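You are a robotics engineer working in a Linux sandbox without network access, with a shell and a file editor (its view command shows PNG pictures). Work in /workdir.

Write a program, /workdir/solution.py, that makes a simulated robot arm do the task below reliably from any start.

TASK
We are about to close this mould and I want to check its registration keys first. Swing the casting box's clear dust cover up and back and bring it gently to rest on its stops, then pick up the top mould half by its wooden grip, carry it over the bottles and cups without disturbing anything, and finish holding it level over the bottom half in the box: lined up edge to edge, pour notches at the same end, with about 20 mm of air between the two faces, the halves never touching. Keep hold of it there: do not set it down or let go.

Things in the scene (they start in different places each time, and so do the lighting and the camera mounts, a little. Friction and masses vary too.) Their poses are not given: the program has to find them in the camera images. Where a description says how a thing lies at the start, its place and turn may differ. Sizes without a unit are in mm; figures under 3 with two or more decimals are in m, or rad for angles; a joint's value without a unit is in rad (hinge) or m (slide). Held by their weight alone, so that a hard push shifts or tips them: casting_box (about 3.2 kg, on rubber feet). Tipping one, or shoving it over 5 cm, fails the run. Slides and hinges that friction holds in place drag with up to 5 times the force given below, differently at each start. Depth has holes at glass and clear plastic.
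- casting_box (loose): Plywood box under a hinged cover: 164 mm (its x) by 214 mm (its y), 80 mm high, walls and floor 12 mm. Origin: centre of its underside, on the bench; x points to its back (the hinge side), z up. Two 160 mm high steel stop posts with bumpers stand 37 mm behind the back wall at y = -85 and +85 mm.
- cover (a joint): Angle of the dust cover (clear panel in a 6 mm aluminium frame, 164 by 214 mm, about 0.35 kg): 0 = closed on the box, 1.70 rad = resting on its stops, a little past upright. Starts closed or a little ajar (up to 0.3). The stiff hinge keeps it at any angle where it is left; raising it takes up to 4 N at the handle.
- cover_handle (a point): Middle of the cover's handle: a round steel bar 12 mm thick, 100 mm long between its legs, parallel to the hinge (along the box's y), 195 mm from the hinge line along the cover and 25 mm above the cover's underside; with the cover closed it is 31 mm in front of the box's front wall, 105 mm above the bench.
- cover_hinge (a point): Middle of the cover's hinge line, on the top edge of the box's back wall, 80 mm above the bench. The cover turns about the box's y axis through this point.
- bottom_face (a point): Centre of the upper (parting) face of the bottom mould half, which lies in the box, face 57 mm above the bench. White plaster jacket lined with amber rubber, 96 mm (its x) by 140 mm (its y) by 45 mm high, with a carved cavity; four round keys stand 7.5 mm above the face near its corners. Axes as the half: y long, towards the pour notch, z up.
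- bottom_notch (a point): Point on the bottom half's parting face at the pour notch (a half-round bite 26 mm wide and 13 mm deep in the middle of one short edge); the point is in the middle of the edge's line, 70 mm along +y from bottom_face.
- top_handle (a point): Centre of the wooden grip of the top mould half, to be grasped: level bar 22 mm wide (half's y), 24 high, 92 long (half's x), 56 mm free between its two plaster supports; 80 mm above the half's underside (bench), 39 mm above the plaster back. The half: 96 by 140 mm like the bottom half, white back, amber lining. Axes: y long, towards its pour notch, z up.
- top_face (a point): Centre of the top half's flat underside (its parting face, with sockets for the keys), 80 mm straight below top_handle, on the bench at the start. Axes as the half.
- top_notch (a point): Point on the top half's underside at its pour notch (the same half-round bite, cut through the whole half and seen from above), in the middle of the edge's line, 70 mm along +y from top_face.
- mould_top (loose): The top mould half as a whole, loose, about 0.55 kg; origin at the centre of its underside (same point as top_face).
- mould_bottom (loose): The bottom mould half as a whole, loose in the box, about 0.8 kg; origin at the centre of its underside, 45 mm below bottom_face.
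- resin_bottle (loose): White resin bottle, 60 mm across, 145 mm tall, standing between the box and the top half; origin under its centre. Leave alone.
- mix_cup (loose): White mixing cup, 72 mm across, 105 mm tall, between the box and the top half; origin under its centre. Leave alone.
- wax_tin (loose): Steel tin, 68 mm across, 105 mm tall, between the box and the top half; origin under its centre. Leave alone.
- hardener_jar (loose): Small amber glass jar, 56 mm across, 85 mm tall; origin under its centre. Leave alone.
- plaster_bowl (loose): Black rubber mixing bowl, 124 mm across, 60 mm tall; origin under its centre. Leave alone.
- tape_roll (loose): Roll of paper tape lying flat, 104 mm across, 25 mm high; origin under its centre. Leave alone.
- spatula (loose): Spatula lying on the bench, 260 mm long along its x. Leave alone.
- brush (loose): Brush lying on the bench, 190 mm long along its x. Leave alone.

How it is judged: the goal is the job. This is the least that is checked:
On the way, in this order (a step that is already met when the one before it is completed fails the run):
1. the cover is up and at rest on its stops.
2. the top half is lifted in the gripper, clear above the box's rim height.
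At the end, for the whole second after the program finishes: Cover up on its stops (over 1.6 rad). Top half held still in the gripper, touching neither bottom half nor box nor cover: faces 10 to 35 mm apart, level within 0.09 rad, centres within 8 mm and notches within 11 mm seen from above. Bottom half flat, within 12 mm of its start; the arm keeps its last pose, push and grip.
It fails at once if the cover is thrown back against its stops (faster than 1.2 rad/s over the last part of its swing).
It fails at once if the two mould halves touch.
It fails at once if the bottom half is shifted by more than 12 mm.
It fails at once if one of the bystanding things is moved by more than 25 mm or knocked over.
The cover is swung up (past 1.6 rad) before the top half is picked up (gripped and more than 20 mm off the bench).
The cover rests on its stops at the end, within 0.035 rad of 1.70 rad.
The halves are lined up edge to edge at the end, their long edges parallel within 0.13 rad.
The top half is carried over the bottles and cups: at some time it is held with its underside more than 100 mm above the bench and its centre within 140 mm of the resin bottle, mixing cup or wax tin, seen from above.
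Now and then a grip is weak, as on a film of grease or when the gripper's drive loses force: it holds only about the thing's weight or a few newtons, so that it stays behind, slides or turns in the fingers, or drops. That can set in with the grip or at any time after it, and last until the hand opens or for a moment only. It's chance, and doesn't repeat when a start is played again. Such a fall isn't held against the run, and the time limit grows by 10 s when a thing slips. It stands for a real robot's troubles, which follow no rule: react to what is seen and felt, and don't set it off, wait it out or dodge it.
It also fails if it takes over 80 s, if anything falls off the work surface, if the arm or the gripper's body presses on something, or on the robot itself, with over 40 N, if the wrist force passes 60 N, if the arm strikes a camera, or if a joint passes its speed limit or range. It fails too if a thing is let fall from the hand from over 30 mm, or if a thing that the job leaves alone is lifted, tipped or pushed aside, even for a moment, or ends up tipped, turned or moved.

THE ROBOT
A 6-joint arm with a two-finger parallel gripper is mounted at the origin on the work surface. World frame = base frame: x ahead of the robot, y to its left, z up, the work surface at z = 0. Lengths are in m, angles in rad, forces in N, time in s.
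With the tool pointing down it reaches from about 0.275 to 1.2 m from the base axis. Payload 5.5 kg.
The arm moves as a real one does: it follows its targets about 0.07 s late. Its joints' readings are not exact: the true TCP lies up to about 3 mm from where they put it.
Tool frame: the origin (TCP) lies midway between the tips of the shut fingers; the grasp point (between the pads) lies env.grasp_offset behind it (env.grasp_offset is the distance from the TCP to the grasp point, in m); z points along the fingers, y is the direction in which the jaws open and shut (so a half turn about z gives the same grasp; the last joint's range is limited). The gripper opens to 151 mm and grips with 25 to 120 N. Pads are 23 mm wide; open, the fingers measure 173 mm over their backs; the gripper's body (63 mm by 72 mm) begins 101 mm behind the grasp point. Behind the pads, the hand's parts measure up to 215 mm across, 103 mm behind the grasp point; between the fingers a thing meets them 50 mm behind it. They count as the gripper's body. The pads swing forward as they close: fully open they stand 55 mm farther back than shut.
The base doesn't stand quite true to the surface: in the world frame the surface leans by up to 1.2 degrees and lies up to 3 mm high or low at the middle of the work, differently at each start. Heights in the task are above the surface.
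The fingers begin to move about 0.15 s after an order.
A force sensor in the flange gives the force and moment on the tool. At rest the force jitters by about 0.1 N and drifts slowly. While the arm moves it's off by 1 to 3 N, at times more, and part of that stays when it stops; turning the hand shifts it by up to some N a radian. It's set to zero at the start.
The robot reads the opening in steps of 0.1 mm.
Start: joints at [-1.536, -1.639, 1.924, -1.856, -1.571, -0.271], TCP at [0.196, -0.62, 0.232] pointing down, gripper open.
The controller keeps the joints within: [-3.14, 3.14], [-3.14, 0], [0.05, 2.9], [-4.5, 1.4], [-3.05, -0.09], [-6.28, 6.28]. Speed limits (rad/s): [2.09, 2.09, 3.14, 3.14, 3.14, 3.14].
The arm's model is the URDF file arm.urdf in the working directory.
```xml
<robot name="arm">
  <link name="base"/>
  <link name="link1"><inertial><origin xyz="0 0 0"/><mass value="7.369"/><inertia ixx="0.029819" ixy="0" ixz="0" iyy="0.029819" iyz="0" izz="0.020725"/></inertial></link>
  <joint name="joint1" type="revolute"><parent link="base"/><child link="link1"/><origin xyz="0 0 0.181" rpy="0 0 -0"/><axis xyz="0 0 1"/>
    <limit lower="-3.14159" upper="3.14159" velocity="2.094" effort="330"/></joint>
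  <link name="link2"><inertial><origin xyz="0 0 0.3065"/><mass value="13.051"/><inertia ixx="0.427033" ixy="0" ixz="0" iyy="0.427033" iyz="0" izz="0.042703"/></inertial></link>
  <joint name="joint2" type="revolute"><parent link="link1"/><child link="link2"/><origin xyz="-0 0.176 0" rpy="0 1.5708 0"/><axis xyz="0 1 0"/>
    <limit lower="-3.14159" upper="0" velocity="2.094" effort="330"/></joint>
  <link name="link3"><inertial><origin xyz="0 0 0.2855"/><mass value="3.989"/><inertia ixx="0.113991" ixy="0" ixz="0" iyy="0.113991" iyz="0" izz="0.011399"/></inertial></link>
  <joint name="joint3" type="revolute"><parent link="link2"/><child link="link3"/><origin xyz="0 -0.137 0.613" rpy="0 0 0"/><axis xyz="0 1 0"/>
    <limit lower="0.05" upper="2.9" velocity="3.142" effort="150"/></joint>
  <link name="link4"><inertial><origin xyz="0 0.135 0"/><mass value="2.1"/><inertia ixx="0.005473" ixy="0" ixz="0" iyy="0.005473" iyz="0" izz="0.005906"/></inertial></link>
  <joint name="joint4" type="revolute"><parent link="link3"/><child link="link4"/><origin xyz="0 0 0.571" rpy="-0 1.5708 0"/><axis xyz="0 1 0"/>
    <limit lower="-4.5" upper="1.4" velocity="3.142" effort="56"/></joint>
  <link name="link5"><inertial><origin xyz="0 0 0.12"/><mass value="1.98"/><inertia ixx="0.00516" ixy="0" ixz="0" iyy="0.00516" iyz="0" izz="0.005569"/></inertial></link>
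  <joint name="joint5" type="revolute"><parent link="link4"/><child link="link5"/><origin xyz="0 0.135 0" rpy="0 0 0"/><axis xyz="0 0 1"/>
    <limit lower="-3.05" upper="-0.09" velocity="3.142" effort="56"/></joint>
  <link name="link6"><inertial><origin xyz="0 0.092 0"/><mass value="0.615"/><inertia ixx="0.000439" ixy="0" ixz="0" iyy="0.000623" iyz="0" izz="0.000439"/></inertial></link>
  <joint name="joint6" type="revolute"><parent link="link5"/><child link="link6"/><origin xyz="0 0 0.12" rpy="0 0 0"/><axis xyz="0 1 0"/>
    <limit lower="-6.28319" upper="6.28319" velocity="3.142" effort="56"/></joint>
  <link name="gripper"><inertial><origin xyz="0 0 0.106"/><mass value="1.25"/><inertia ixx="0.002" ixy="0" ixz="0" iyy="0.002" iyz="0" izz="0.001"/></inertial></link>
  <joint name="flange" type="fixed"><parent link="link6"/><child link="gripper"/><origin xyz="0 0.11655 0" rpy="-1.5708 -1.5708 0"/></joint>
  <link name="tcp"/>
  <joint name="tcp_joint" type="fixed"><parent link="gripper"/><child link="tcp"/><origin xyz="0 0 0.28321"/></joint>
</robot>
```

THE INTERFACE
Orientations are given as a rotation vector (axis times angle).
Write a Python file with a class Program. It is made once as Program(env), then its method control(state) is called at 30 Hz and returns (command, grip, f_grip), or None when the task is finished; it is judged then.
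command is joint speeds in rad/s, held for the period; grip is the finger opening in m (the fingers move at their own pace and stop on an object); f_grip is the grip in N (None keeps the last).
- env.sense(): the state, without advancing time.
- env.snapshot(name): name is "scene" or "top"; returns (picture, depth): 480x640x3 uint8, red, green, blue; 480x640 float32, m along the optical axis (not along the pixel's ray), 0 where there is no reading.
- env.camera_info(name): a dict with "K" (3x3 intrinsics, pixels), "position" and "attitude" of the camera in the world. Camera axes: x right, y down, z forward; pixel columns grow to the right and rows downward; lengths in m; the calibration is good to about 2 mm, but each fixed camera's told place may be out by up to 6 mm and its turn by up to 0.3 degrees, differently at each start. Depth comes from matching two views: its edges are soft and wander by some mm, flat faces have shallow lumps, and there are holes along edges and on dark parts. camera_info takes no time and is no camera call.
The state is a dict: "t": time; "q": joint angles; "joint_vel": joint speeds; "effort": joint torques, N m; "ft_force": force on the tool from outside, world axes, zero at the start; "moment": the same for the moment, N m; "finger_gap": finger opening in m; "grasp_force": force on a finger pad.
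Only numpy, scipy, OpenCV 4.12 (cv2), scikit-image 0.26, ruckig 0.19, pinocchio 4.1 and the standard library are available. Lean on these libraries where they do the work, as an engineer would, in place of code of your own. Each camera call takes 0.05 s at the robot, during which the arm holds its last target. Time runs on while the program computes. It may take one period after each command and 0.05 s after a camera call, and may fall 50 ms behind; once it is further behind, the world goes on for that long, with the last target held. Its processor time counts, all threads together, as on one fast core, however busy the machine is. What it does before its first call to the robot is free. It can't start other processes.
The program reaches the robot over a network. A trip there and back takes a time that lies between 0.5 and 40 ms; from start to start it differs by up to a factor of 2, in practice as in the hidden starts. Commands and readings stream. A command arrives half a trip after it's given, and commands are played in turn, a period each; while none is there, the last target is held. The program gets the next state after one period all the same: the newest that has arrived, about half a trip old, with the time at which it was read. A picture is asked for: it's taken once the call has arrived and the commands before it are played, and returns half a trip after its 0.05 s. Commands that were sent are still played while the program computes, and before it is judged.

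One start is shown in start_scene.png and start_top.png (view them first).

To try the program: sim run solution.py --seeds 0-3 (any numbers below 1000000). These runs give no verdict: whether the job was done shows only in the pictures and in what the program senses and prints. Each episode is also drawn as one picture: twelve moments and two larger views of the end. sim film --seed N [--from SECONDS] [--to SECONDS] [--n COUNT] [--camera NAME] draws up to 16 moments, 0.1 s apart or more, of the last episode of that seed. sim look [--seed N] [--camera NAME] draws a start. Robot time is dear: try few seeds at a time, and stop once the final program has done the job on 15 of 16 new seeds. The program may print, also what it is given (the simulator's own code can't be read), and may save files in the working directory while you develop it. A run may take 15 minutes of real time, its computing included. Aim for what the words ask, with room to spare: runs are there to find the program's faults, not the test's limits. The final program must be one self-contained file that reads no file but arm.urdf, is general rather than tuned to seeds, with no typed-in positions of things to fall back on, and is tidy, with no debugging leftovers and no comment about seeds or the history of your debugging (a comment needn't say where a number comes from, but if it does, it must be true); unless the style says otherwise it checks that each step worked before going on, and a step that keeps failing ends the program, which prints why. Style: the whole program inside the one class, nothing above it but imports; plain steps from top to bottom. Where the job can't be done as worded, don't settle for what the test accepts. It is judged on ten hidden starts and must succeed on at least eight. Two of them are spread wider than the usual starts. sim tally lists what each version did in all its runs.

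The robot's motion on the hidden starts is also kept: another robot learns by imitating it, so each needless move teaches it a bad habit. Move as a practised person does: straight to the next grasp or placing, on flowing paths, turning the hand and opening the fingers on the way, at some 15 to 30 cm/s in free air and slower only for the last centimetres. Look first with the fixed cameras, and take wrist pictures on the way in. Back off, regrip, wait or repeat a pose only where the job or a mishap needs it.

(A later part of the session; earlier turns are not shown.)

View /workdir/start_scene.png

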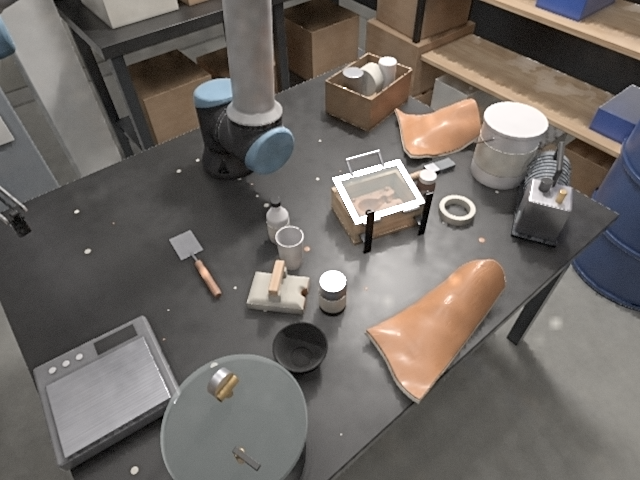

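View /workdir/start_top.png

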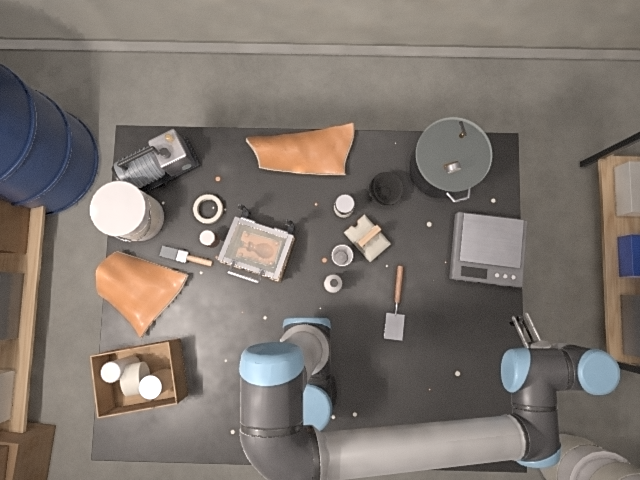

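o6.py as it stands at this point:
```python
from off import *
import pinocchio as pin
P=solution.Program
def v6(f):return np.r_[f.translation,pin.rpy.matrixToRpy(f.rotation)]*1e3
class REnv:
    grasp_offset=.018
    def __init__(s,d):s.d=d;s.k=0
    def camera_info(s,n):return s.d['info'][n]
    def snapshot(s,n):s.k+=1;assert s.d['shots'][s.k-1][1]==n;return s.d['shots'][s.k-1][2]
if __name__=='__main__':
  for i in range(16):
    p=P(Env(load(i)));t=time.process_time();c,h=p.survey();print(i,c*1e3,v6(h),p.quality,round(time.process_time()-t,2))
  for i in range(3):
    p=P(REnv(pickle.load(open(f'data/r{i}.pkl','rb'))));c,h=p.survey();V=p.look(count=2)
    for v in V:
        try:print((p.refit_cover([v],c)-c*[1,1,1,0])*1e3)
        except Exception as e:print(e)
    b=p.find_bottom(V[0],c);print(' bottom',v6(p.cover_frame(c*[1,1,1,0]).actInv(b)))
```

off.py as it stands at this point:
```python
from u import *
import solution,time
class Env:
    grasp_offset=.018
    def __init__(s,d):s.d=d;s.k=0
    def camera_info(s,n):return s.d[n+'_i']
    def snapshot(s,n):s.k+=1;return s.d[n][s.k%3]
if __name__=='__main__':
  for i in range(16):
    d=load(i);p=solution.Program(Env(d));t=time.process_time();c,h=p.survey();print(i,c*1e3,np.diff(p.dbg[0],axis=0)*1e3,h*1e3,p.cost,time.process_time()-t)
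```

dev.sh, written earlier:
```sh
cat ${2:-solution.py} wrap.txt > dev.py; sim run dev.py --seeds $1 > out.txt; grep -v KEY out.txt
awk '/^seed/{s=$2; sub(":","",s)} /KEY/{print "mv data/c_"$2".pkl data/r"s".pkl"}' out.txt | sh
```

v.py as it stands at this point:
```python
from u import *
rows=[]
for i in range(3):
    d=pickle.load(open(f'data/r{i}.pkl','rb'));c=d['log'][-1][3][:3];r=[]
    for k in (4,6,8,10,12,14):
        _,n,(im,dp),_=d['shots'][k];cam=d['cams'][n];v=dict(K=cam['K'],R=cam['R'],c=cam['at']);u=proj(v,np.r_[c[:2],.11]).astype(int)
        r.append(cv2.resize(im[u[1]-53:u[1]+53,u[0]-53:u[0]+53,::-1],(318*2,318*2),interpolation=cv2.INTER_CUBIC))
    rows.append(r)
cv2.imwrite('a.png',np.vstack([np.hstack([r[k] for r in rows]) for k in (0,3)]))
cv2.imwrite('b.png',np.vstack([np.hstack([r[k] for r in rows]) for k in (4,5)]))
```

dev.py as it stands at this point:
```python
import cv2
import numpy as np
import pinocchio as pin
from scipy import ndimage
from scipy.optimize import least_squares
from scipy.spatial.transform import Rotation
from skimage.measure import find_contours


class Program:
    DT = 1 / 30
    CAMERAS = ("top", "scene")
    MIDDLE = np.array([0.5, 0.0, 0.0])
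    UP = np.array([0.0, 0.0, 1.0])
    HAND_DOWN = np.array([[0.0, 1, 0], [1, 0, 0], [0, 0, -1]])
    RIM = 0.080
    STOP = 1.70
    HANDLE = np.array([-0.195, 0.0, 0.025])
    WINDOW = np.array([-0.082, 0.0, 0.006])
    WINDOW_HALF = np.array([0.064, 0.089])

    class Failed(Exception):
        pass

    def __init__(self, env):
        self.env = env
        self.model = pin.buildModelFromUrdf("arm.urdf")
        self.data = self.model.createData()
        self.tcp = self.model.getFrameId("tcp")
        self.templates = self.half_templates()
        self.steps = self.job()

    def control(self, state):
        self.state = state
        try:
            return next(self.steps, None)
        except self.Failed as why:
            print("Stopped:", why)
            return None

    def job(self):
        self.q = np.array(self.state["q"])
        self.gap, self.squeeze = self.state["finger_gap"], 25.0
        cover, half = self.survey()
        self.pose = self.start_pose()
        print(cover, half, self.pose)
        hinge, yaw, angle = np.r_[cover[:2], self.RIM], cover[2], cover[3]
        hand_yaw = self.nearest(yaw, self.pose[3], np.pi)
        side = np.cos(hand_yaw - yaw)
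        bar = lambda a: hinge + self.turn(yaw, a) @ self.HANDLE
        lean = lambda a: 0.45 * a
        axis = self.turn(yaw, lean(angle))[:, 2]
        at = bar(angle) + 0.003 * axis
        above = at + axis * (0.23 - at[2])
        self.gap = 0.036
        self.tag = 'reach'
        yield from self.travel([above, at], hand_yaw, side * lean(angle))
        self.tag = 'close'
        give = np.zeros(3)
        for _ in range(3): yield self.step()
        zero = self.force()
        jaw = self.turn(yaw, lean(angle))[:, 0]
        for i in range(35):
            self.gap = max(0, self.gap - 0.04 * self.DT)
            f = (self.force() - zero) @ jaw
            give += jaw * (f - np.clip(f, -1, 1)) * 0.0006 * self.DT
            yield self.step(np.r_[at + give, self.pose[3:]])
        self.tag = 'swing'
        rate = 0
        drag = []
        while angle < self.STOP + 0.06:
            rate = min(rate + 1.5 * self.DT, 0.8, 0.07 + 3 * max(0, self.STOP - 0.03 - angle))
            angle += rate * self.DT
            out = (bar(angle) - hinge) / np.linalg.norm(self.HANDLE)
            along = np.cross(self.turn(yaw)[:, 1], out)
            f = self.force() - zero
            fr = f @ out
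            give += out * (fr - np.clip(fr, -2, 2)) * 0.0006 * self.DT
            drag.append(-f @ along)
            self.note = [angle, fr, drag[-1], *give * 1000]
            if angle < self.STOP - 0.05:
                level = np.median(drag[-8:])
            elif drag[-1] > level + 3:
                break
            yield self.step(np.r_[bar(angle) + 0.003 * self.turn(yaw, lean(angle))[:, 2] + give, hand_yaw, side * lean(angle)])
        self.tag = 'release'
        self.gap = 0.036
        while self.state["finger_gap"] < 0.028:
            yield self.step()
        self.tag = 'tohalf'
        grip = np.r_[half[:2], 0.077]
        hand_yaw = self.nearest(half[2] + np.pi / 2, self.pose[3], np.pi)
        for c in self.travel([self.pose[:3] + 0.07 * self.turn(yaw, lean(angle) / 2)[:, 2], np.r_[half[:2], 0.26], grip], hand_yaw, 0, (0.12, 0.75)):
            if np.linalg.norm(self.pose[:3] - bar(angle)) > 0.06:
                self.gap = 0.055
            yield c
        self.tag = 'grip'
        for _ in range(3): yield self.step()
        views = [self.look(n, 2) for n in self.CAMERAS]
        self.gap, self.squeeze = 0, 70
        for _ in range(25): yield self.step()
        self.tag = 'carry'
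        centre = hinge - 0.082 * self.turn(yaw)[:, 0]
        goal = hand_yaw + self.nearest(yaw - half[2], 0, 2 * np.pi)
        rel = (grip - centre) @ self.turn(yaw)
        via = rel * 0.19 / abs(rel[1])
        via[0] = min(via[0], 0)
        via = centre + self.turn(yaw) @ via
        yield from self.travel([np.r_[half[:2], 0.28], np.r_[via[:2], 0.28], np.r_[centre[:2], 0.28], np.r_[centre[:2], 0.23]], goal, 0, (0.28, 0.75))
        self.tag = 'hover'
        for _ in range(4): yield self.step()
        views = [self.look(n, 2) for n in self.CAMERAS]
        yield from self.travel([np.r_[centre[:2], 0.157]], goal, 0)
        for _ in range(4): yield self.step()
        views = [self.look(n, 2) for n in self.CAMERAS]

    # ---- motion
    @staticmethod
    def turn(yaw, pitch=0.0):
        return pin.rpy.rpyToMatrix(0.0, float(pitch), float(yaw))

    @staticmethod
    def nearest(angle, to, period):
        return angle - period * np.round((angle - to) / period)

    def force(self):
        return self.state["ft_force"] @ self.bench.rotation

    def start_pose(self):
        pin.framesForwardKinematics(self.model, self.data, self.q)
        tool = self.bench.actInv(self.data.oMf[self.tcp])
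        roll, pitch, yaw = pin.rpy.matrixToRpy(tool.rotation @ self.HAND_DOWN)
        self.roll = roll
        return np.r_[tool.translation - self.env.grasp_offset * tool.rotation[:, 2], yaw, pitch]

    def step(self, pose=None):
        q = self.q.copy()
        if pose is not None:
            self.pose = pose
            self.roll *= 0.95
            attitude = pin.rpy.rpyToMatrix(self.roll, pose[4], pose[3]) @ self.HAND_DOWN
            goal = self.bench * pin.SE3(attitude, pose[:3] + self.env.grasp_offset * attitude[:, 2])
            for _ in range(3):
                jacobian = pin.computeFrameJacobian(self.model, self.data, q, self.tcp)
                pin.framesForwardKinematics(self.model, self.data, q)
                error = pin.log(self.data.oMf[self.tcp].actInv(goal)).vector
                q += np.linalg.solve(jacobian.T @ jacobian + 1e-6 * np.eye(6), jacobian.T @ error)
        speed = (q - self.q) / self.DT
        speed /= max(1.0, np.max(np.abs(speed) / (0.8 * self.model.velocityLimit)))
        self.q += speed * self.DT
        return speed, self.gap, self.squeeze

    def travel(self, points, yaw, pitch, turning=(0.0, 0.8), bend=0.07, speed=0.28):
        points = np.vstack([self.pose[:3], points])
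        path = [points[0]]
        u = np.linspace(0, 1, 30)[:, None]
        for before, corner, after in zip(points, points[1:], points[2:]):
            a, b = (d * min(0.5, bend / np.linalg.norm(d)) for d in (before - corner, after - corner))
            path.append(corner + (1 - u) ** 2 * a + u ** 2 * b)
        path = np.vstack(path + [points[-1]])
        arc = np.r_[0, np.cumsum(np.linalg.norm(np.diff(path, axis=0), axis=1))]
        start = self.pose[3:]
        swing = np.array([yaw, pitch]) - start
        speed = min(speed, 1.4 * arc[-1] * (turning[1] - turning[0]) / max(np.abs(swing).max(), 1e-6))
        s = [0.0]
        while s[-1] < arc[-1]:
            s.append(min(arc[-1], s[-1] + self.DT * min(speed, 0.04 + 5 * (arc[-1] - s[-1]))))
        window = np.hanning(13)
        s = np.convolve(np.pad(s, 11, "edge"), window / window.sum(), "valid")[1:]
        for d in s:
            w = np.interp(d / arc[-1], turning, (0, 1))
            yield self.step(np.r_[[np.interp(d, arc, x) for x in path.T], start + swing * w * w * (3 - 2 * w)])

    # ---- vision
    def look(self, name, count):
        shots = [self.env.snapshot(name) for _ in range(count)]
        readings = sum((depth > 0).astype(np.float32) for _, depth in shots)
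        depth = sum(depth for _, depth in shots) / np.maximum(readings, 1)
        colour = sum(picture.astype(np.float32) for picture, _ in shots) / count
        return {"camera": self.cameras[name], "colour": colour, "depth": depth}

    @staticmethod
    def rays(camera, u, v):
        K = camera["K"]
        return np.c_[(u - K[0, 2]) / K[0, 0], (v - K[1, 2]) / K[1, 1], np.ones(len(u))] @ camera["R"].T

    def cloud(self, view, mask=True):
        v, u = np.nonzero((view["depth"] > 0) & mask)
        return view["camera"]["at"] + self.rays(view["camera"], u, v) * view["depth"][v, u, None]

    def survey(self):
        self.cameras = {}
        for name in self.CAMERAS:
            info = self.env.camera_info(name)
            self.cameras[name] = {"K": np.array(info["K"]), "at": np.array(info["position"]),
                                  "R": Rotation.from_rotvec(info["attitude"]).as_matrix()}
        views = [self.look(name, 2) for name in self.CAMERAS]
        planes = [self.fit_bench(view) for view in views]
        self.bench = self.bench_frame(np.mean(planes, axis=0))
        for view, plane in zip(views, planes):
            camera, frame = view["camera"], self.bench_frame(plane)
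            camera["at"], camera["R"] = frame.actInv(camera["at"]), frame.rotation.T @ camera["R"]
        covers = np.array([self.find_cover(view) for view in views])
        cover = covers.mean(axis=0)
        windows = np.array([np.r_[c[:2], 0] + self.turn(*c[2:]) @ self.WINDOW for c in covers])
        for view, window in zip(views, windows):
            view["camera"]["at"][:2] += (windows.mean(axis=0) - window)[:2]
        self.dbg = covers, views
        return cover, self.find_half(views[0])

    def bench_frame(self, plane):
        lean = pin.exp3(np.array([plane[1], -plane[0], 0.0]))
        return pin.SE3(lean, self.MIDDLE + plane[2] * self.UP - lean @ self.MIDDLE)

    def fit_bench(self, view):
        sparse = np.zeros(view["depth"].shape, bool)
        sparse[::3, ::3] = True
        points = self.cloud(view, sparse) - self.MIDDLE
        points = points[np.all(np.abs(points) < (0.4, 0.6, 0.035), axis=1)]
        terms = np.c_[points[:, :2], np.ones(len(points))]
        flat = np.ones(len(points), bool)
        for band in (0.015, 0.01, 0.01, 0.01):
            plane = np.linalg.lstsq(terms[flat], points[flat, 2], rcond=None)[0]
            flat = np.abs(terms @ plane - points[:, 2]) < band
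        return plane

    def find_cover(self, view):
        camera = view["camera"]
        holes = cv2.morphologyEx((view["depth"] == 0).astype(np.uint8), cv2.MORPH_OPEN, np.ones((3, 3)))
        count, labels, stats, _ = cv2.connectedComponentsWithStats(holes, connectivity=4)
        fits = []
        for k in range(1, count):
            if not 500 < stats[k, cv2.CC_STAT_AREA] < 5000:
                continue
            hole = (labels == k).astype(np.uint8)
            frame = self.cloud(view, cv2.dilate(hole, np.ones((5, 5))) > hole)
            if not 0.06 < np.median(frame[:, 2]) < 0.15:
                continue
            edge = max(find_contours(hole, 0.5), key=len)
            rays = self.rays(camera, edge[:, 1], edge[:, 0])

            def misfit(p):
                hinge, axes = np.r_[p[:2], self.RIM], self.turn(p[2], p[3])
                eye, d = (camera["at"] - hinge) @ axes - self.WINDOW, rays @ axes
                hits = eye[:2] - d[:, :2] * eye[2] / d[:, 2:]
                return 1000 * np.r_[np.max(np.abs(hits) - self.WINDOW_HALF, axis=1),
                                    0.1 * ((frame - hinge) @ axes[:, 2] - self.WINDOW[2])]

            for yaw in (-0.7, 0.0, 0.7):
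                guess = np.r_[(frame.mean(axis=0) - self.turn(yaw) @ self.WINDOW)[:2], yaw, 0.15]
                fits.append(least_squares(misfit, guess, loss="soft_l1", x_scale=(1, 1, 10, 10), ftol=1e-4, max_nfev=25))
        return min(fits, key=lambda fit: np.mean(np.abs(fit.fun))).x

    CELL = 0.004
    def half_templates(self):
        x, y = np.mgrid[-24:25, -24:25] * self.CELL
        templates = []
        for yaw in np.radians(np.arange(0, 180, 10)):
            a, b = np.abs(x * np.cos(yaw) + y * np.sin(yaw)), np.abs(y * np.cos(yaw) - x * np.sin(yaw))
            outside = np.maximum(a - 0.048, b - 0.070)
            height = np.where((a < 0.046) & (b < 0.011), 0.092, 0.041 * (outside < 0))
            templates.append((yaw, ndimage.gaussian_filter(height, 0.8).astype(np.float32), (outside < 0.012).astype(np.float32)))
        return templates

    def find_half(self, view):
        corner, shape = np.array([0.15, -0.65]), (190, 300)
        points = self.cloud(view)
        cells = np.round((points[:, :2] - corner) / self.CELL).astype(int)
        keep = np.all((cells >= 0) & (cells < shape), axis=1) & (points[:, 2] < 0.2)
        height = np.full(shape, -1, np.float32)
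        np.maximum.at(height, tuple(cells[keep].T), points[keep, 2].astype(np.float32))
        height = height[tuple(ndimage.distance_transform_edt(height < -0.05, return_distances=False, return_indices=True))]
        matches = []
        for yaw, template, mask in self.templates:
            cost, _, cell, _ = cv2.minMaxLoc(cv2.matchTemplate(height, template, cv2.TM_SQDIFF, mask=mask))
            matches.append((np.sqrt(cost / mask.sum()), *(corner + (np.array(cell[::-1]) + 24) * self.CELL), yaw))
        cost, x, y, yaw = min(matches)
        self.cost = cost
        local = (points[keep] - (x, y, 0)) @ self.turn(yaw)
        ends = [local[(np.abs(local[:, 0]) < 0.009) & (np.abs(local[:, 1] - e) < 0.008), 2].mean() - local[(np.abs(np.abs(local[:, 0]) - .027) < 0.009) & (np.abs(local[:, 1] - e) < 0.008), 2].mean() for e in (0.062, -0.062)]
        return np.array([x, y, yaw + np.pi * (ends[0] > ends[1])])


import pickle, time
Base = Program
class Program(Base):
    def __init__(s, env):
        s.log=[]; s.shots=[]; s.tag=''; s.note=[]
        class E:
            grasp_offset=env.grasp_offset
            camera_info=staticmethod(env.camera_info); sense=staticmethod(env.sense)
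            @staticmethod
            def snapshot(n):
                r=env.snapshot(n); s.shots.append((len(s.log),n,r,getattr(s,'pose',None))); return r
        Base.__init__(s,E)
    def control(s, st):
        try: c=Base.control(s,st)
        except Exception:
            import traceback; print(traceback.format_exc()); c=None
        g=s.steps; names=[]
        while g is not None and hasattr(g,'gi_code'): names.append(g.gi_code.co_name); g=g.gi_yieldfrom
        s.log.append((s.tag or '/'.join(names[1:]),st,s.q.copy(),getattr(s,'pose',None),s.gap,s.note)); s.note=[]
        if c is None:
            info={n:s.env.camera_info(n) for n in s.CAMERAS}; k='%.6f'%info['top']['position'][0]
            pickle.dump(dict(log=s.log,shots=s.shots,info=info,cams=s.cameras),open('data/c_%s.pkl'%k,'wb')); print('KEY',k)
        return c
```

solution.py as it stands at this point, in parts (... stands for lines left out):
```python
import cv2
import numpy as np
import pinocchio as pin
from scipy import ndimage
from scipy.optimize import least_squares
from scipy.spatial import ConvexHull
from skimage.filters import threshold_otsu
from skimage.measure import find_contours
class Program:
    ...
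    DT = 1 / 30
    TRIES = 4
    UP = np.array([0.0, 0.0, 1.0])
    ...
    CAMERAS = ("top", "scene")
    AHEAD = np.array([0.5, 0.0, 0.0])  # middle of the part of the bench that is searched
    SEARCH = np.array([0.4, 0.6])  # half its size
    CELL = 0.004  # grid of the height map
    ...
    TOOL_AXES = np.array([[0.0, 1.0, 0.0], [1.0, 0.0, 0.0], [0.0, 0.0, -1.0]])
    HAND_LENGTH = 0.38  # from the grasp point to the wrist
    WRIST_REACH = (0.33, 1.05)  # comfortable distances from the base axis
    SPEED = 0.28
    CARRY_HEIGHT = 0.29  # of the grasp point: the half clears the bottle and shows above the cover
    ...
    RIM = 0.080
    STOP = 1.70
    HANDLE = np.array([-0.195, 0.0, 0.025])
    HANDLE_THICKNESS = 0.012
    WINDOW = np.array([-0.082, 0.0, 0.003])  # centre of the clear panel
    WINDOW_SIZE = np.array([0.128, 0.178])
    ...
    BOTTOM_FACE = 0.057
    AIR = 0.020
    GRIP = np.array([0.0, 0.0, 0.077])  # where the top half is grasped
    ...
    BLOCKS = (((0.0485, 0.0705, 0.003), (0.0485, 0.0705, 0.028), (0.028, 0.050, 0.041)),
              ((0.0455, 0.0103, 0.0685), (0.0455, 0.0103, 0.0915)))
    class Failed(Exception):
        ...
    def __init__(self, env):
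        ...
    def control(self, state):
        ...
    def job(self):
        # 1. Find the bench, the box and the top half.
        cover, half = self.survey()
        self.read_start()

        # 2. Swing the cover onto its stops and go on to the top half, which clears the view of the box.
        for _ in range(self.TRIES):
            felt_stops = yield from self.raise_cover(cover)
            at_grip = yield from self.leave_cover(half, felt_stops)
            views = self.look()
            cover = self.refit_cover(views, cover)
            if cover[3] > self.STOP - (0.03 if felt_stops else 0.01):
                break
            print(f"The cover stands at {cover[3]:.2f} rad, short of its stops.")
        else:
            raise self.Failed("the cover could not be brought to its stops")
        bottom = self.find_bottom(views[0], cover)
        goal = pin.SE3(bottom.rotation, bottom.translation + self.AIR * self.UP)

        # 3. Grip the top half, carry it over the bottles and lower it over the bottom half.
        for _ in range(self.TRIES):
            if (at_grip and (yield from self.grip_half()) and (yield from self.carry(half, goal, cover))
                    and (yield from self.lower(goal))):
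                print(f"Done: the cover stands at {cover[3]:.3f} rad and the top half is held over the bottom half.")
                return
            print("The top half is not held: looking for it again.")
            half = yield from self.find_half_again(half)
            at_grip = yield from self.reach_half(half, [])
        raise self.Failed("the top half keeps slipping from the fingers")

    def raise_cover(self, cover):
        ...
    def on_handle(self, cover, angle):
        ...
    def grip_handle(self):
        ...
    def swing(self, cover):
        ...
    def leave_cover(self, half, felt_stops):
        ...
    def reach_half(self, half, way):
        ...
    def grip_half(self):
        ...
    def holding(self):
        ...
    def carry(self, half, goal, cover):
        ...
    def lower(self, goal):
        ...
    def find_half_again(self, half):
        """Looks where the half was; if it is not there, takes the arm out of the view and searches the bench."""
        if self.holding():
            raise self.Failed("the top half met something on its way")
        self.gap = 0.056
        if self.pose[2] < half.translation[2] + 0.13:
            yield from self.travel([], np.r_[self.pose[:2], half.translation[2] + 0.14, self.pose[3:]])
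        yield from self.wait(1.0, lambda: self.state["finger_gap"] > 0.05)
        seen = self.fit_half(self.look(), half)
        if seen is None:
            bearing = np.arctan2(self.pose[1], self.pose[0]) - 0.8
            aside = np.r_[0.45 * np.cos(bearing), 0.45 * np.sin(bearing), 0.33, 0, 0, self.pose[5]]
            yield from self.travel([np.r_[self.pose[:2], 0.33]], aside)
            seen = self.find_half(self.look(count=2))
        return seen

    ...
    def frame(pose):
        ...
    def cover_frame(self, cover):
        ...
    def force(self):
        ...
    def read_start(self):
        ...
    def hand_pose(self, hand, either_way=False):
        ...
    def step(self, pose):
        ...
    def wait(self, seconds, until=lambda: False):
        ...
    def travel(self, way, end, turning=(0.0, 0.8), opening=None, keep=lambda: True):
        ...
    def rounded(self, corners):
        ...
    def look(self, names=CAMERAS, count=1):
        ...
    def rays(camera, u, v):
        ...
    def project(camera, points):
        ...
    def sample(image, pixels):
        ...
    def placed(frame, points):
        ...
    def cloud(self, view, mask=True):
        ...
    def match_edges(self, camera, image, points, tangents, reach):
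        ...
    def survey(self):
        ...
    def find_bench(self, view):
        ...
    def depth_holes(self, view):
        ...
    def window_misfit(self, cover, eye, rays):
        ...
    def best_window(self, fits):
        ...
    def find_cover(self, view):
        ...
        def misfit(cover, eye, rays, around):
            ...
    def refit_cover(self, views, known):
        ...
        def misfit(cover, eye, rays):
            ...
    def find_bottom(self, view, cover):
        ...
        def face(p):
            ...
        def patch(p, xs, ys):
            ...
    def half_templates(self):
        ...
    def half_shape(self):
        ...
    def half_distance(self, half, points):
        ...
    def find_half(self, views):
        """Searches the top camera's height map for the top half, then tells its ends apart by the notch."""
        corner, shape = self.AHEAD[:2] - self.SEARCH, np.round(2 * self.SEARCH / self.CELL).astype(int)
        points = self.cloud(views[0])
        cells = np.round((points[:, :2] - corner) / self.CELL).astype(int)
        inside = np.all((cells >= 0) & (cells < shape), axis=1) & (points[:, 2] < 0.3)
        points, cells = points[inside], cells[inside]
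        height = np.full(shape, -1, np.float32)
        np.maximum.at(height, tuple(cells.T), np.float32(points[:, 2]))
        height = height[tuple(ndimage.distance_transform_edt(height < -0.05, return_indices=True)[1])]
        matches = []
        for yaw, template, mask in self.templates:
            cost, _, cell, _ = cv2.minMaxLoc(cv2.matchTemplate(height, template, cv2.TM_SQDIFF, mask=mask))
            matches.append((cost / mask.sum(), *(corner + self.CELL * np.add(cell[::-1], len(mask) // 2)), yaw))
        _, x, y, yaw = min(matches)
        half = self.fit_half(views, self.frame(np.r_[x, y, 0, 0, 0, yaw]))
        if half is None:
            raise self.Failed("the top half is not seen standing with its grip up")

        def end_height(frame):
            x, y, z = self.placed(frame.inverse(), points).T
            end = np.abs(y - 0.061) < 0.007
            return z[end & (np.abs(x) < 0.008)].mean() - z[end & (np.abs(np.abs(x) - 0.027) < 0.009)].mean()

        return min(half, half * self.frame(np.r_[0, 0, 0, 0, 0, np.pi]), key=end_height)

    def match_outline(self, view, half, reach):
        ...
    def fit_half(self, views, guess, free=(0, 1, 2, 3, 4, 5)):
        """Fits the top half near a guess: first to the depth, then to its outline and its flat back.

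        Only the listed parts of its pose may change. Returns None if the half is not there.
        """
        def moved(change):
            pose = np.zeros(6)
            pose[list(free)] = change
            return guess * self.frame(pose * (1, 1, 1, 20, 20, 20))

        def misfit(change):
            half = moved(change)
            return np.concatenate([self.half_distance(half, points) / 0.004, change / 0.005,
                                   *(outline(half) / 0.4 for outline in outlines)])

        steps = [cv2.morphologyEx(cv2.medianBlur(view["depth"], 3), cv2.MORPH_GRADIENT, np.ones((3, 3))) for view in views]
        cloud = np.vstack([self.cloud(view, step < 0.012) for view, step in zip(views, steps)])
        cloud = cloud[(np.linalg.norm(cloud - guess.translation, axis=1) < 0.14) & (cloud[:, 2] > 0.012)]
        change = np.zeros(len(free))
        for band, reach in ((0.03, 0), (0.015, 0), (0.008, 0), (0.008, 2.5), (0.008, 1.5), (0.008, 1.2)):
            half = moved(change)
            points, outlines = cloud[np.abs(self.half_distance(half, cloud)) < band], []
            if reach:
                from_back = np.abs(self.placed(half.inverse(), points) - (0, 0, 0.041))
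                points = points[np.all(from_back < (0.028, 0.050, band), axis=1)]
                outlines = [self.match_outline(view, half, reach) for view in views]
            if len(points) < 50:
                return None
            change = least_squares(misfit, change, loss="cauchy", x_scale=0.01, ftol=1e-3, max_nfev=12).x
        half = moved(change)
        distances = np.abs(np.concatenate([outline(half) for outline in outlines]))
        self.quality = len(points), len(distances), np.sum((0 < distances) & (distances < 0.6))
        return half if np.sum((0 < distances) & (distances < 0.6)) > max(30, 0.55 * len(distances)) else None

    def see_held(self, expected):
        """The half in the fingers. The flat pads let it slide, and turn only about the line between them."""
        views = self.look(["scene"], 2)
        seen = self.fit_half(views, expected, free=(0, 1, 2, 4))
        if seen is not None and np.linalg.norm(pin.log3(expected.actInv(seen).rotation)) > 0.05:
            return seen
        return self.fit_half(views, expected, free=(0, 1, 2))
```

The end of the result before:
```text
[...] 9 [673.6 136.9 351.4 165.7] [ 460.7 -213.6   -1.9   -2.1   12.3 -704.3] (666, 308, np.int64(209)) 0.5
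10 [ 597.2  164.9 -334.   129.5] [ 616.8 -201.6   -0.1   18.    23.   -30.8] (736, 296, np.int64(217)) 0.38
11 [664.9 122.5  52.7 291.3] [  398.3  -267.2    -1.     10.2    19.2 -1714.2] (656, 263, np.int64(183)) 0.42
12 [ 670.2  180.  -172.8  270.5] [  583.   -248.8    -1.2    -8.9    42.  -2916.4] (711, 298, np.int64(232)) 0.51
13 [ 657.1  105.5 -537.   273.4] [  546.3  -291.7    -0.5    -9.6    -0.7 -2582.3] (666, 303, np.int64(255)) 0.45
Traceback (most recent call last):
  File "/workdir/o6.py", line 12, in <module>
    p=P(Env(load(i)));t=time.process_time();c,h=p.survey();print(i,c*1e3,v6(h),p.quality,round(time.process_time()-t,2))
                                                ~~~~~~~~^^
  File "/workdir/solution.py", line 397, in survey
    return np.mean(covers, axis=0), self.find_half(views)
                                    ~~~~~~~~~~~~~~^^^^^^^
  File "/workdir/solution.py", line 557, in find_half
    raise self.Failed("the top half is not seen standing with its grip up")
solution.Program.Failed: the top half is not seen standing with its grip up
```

```bash
cd /workdir; python - <<'E'
s=open('solution.py').read()
a=s.index("        half = moved(change)\n        distances");b=s.index("    def see_held")
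s=s[:a]+'''        return moved(change) if self.depth_confirms(views, moved(change)) else None

    def depth_confirms(self, views, half):
        """True if the half's back and grip show where they should, and the cameras do not see through them."""
        back = [(x, side * y, 0.041) for x in np.linspace(-0.028, 0.028, 8) for y in (0.025, 0.035, 0.045) for side in (-1, 1)]
        grip = [(x, 0, 0.090) for x in np.linspace(-0.036, 0.036, 20)]
        self.quality = []
        for spots in (self.placed(half, np.array(part)) for part in (back, grip)):
            beyond = []
            for view in views:
                camera = view["camera"]
                depth = ndimage.map_coordinates(view["depth"], self.project(camera, spots).T[::-1], order=0)
                beyond.extend((depth - (spots - camera["at"]) @ camera["R"][:, 2])[depth > 0])
            found, through = np.sum(np.abs(beyond) < 0.015), np.sum(np.greater(beyond, 0.025))
            self.quality += [int(found), int(through)]
            if found < 0.15 * len(spots) or through > 0.4 * found:
                return False
        return True

    def see_standing(self, views, guess):
        """The half where it stands: flat on the bench, unless it clearly rests on something."""
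        seen = self.fit_half(views, guess)
        if seen is None or seen.translation[2] > 0.006 or seen.rotation[2, 2] < np.cos(0.08):
            return seen
        return self.frame(np.r_[seen.translation[:2], 0, 0, 0, pin.rpy.matrixToRpy(seen.rotation)[2]])

'''+s[b:]
s=s.replace("half = self.fit_half(views, self.frame(np.r_[x, y","half = self.see_standing(views, self.frame(np.r_[x, y").replace("seen = self.fit_half(self.look(), half)","seen = self.see_standing(self.look(), half)")
open('solution.py','w').write(s)
E
export OMP_NUM_THREADS=1 OPENBLAS_NUM_THREADS=1; python o6.py; wc -l solution.py
```

```text
0 [ 587.2  119.3 -366.6  167.1] [ 446.  -288.5    0.     0.    -0.  2200.8] [82, 0, 40, 0] 0.54
1 [658.5  81.8 137.5 255.9] [  555.8  -232.1     0.      0.      0.  -1420.3] [75, 0, 40, 0] 0.47
2 [ 585.4  162.9 -379.    87.2] [  538.7  -367.6     0.      0.      0.  -3141.6] [96, 0, 40, 0] 0.59
3 [ 674.2   -5.1 -357.4  123.9] [ 447.7 -357.6    0.     0.    -0.   611.2] [71, 0, 40, 0] 0.39
4 [613.1 233.8 -46.  263.2] [ 555.5 -322.5    0.     0.     0.  -876.1] [88, 0, 40, 0] 0.32
5 [690.4 186.5 -74.5  17.4] [ 553.3 -356.1    0.     0.    -0.  1369. ] [73, 0, 40, 0] 0.56
6 [718.   33.6 -90.1  39.6] [ 587.9 -342.9    0.     0.    -0.  1490.6] [76, 0, 40, 0] 0.46
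7 [ 604.7  113.3 -356.1  240.7] [ 544.  -223.     0.     0.    -0.   303.1] [74, 0, 40, 0] 0.41
8 [679.1 209.1 -23.2  34.5] [ 485.6 -167.3    0.     0.    -0.   496.4] [73, 2, 37, 0] 0.67
9 [673.6 136.9 351.4 165.7] [ 460.7 -213.6    0.     0.     0.  -704.3] [93, 1, 40, 0] 0.64
10 [ 597.2  164.9 -334.   129.5] [ 616.8 -201.6    0.     0.     0.   -30.8] [88, 0, 40, 0] 0.45
11 [664.9 122.5  52.7 291.3] [  398.3  -267.2     0.      0.      0.  -1714.2] [72, 0, 40, 0] 0.4
12 [ 670.2  180.  -172.8  270.5] [  583.   -248.8     0.      0.      0.  -2916.4] [87, 0, 40, 0] 0.65
13 [ 657.1  105.5 -537.   273.4] [  546.3  -291.7     0.      0.      0.  -2582.3] [78, 0, 40, 0] 0.59
14 [602.8 125.5 227.3 139.5] [ 558.2 -348.8    0.     0.    -0.  2946.4] [91, 0, 40, 0] 0.5
15 [607.7 219.6 156.6 141.3] [ 518.3 -189.8    0.     0.    -0.  2790.7] [96, 0, 40, 0] 0.46
[  -0.4    0.3   -0.1 1708.4]
[   1.4   -0.7   -4.  1694.7]
 bottom [-79.5   5.1 -23.    0.   -0.   22.8]
[  -1.3   -0.3    0.5 1711.2]
the cover's clear panel is not seen
 bottom [-80.7  -1.3 -23.    0.   -0.   32.1]
[   0.2   -0.6   -0.1 1709.6]
[   2.5   -1.3   -2.4 1696.3]
 bottom [-79.4   3.6 -23.    0.    0.  -48.2]
639 solution.py
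```

```bash
cd /workdir; sed -i 's/(0.03 if felt_stops/(0.025 if felt_stops/' solution.py
sed -i "s/cams=s.cameras)/cams=s.cameras,bottom=getattr(s,'b',None))/" wrap.txt
cat >> wrap.txt <<'E'
    def find_bottom(s,v,c):
        r=Base.find_bottom(s,v,c); s.b=(r.homogeneous,len(s.shots)-2); d=s.cover_frame(c*[1,1,1,0]).actInv(r)
        print('bottom',(np.r_[d.translation[:2],pin.rpy.matrixToRpy(d.rotation)[2]]*1e3).round(1).tolist()); return r
    def refit_cover(s,v,c):
        r=Base.refit_cover(s,v,c); print('cover',c.round(3).tolist(),((r-c*[1,1,1,0])*1e3).round(1).tolist()); return r
E
cat > ev.py <<'E'
from off import *
import pinocchio as pin,sys
p=solution.Program(Env(None));T=[]
for i in sys.argv[1:]:
    d=pickle.load(open(f'data/r{i}.pkl','rb'))
    if d['bottom'] is None: continue
    B=pin.SE3(d['bottom'][0]);G=pin.SE3(B.rotation,B.translation+[0,0,.02]);row=[];cam=d['cams']['top']
    for k,z in((d['bottom'][1],0),(-2,.035)):
        y,x=np.mgrid[-160:160,-140:140]/1.8e3;X=p.placed(B,np.dstack([x,-y,x*0+z]));im=p.sample(d['shots'][k][2][0],p.project(cam,X))[...,::-1].copy()
        cv2.rectangle(im,(140-86,160-126),(140+86,160+126),(0,255,0));row.append(im)
    cam=d['cams']['scene'];u=p.project(cam,G.translation+[0,0,.025]).astype(int)-[45,40];im=cv2.resize(d['shots'][-1][2][0][u[1]:u[1]+80,u[0]:u[0]+90,::-1],None,fx=4,fy=4,interpolation=cv2.INTER_CUBIC)
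    sp,_,m,n=(p.edges@G.rotation.T).transpose(1,0,2);sp=sp+G.translation;s=sp-cam['at']
    for q in (p.project(cam,sp[(s*m).sum(1)*(s*n).sum(1)<0])-u+.5)*4:cv2.circle(im,tuple(q.astype(int).tolist()),1,(0,0,255),-1)
    cv2.putText(im,i,(5,25),0,.8,(0,255,255),2);T.append(np.hstack(row+[im]))
if len(T)%2:T.append(T[0]*0)
cv2.imwrite('a.png',np.vstack([np.hstack(T[i:i+2]) for i in range(0,len(T),2)]))
E
sh dev.sh 3-8 | grep -v -e drawn -e printed; python ev.py 3 4 5 6 7 8
```

View /workdir/a.png

```text
seed 3: stopped at 10.39 s: the force at the wrist passed 60 N (10.39 s, 0.35 s of it while the program computed)
  peaks (forces smoothed over 0.04 s; joint_speed as a share of its limit): {'wrist_N': 66.43, 'joint_speed': 0.43}
    fit 0.0 {} [71, 0, 40, 0] [-1.9, 4.5, 0.0, 14.1, 6.8, -85.9]
seed 4: stopped at 11.24 s: the force at the wrist passed 60 N (11.24 s, 0.29 s of it while the program computed)
  peaks (forces smoothed over 0.04 s; joint_speed as a share of its limit): {'wrist_N': 75.44, 'joint_speed': 0.37}
    fit 0.0 {} [88, 0, 40, 0] [1.5, -0.4, -1.4, 0.6, -9.6, -4.0]
seed 5: stopped at 11.61 s: the force at the wrist passed 60 N (11.61 s, 0.26 s of it while the program computed)
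  peaks (forces smoothed over 0.04 s; joint_speed as a share of its limit): {'wrist_N': 61.36, 'joint_speed': 0.44}
    fit 0.0 {} [71, 0, 40, 0] [7.3, 4.1, -1.7, -2.7, 10.7, -27.0]
seed 6: stopped at 10.83 s: the force at the wrist passed 60 N (10.83 s, 0.27 s of it while the program computed)
  peaks (forces smoothed over 0.04 s; joint_speed as a share of its limit): {'wrist_N': 65.12, 'joint_speed': 0.34}
    fit 0.0 {} [75, 0, 40, 0] [0.7, 0.2, -1.6, -5.6, 4.1, 95.6]
seed 7: stopped at 9.98 s: the force at the wrist passed 60 N (9.98 s, 0.31 s of it while the program computed)
  peaks (forces smoothed over 0.04 s; joint_speed as a share of its limit): {'wrist_N': 73.06, 'joint_speed': 0.39}
    fit 0.0 {} [74, 0, 40, 0] [-1.8, 6.0, 0.3, 15.8, 2.9, -46.7]
seed 8: stopped at 11.21 s: the force at the wrist passed 60 N (11.21 s, 0.53 s of it while the program computed)
  peaks (forces smoothed over 0.04 s; joint_speed as a share of its limit): {'wrist_N': 70.28, 'joint_speed': 0.41}
    fit 0.0 {} [72, 1, 38, 0] [0.4, 5.3, -1.2, 13.5, 4.7, -27.8]
6 run
Traceback (most recent call last):
  File "/workdir/ev.py", line 5, in <module>
    d=pickle.load(open(f'data/r{i}.pkl','rb'))
                  ~~~~^^^^^^^^^^^^^^^^^^^^^^^
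FileNotFoundError: [Errno 2] No such file or directory: 'data/r3.pkl'
```

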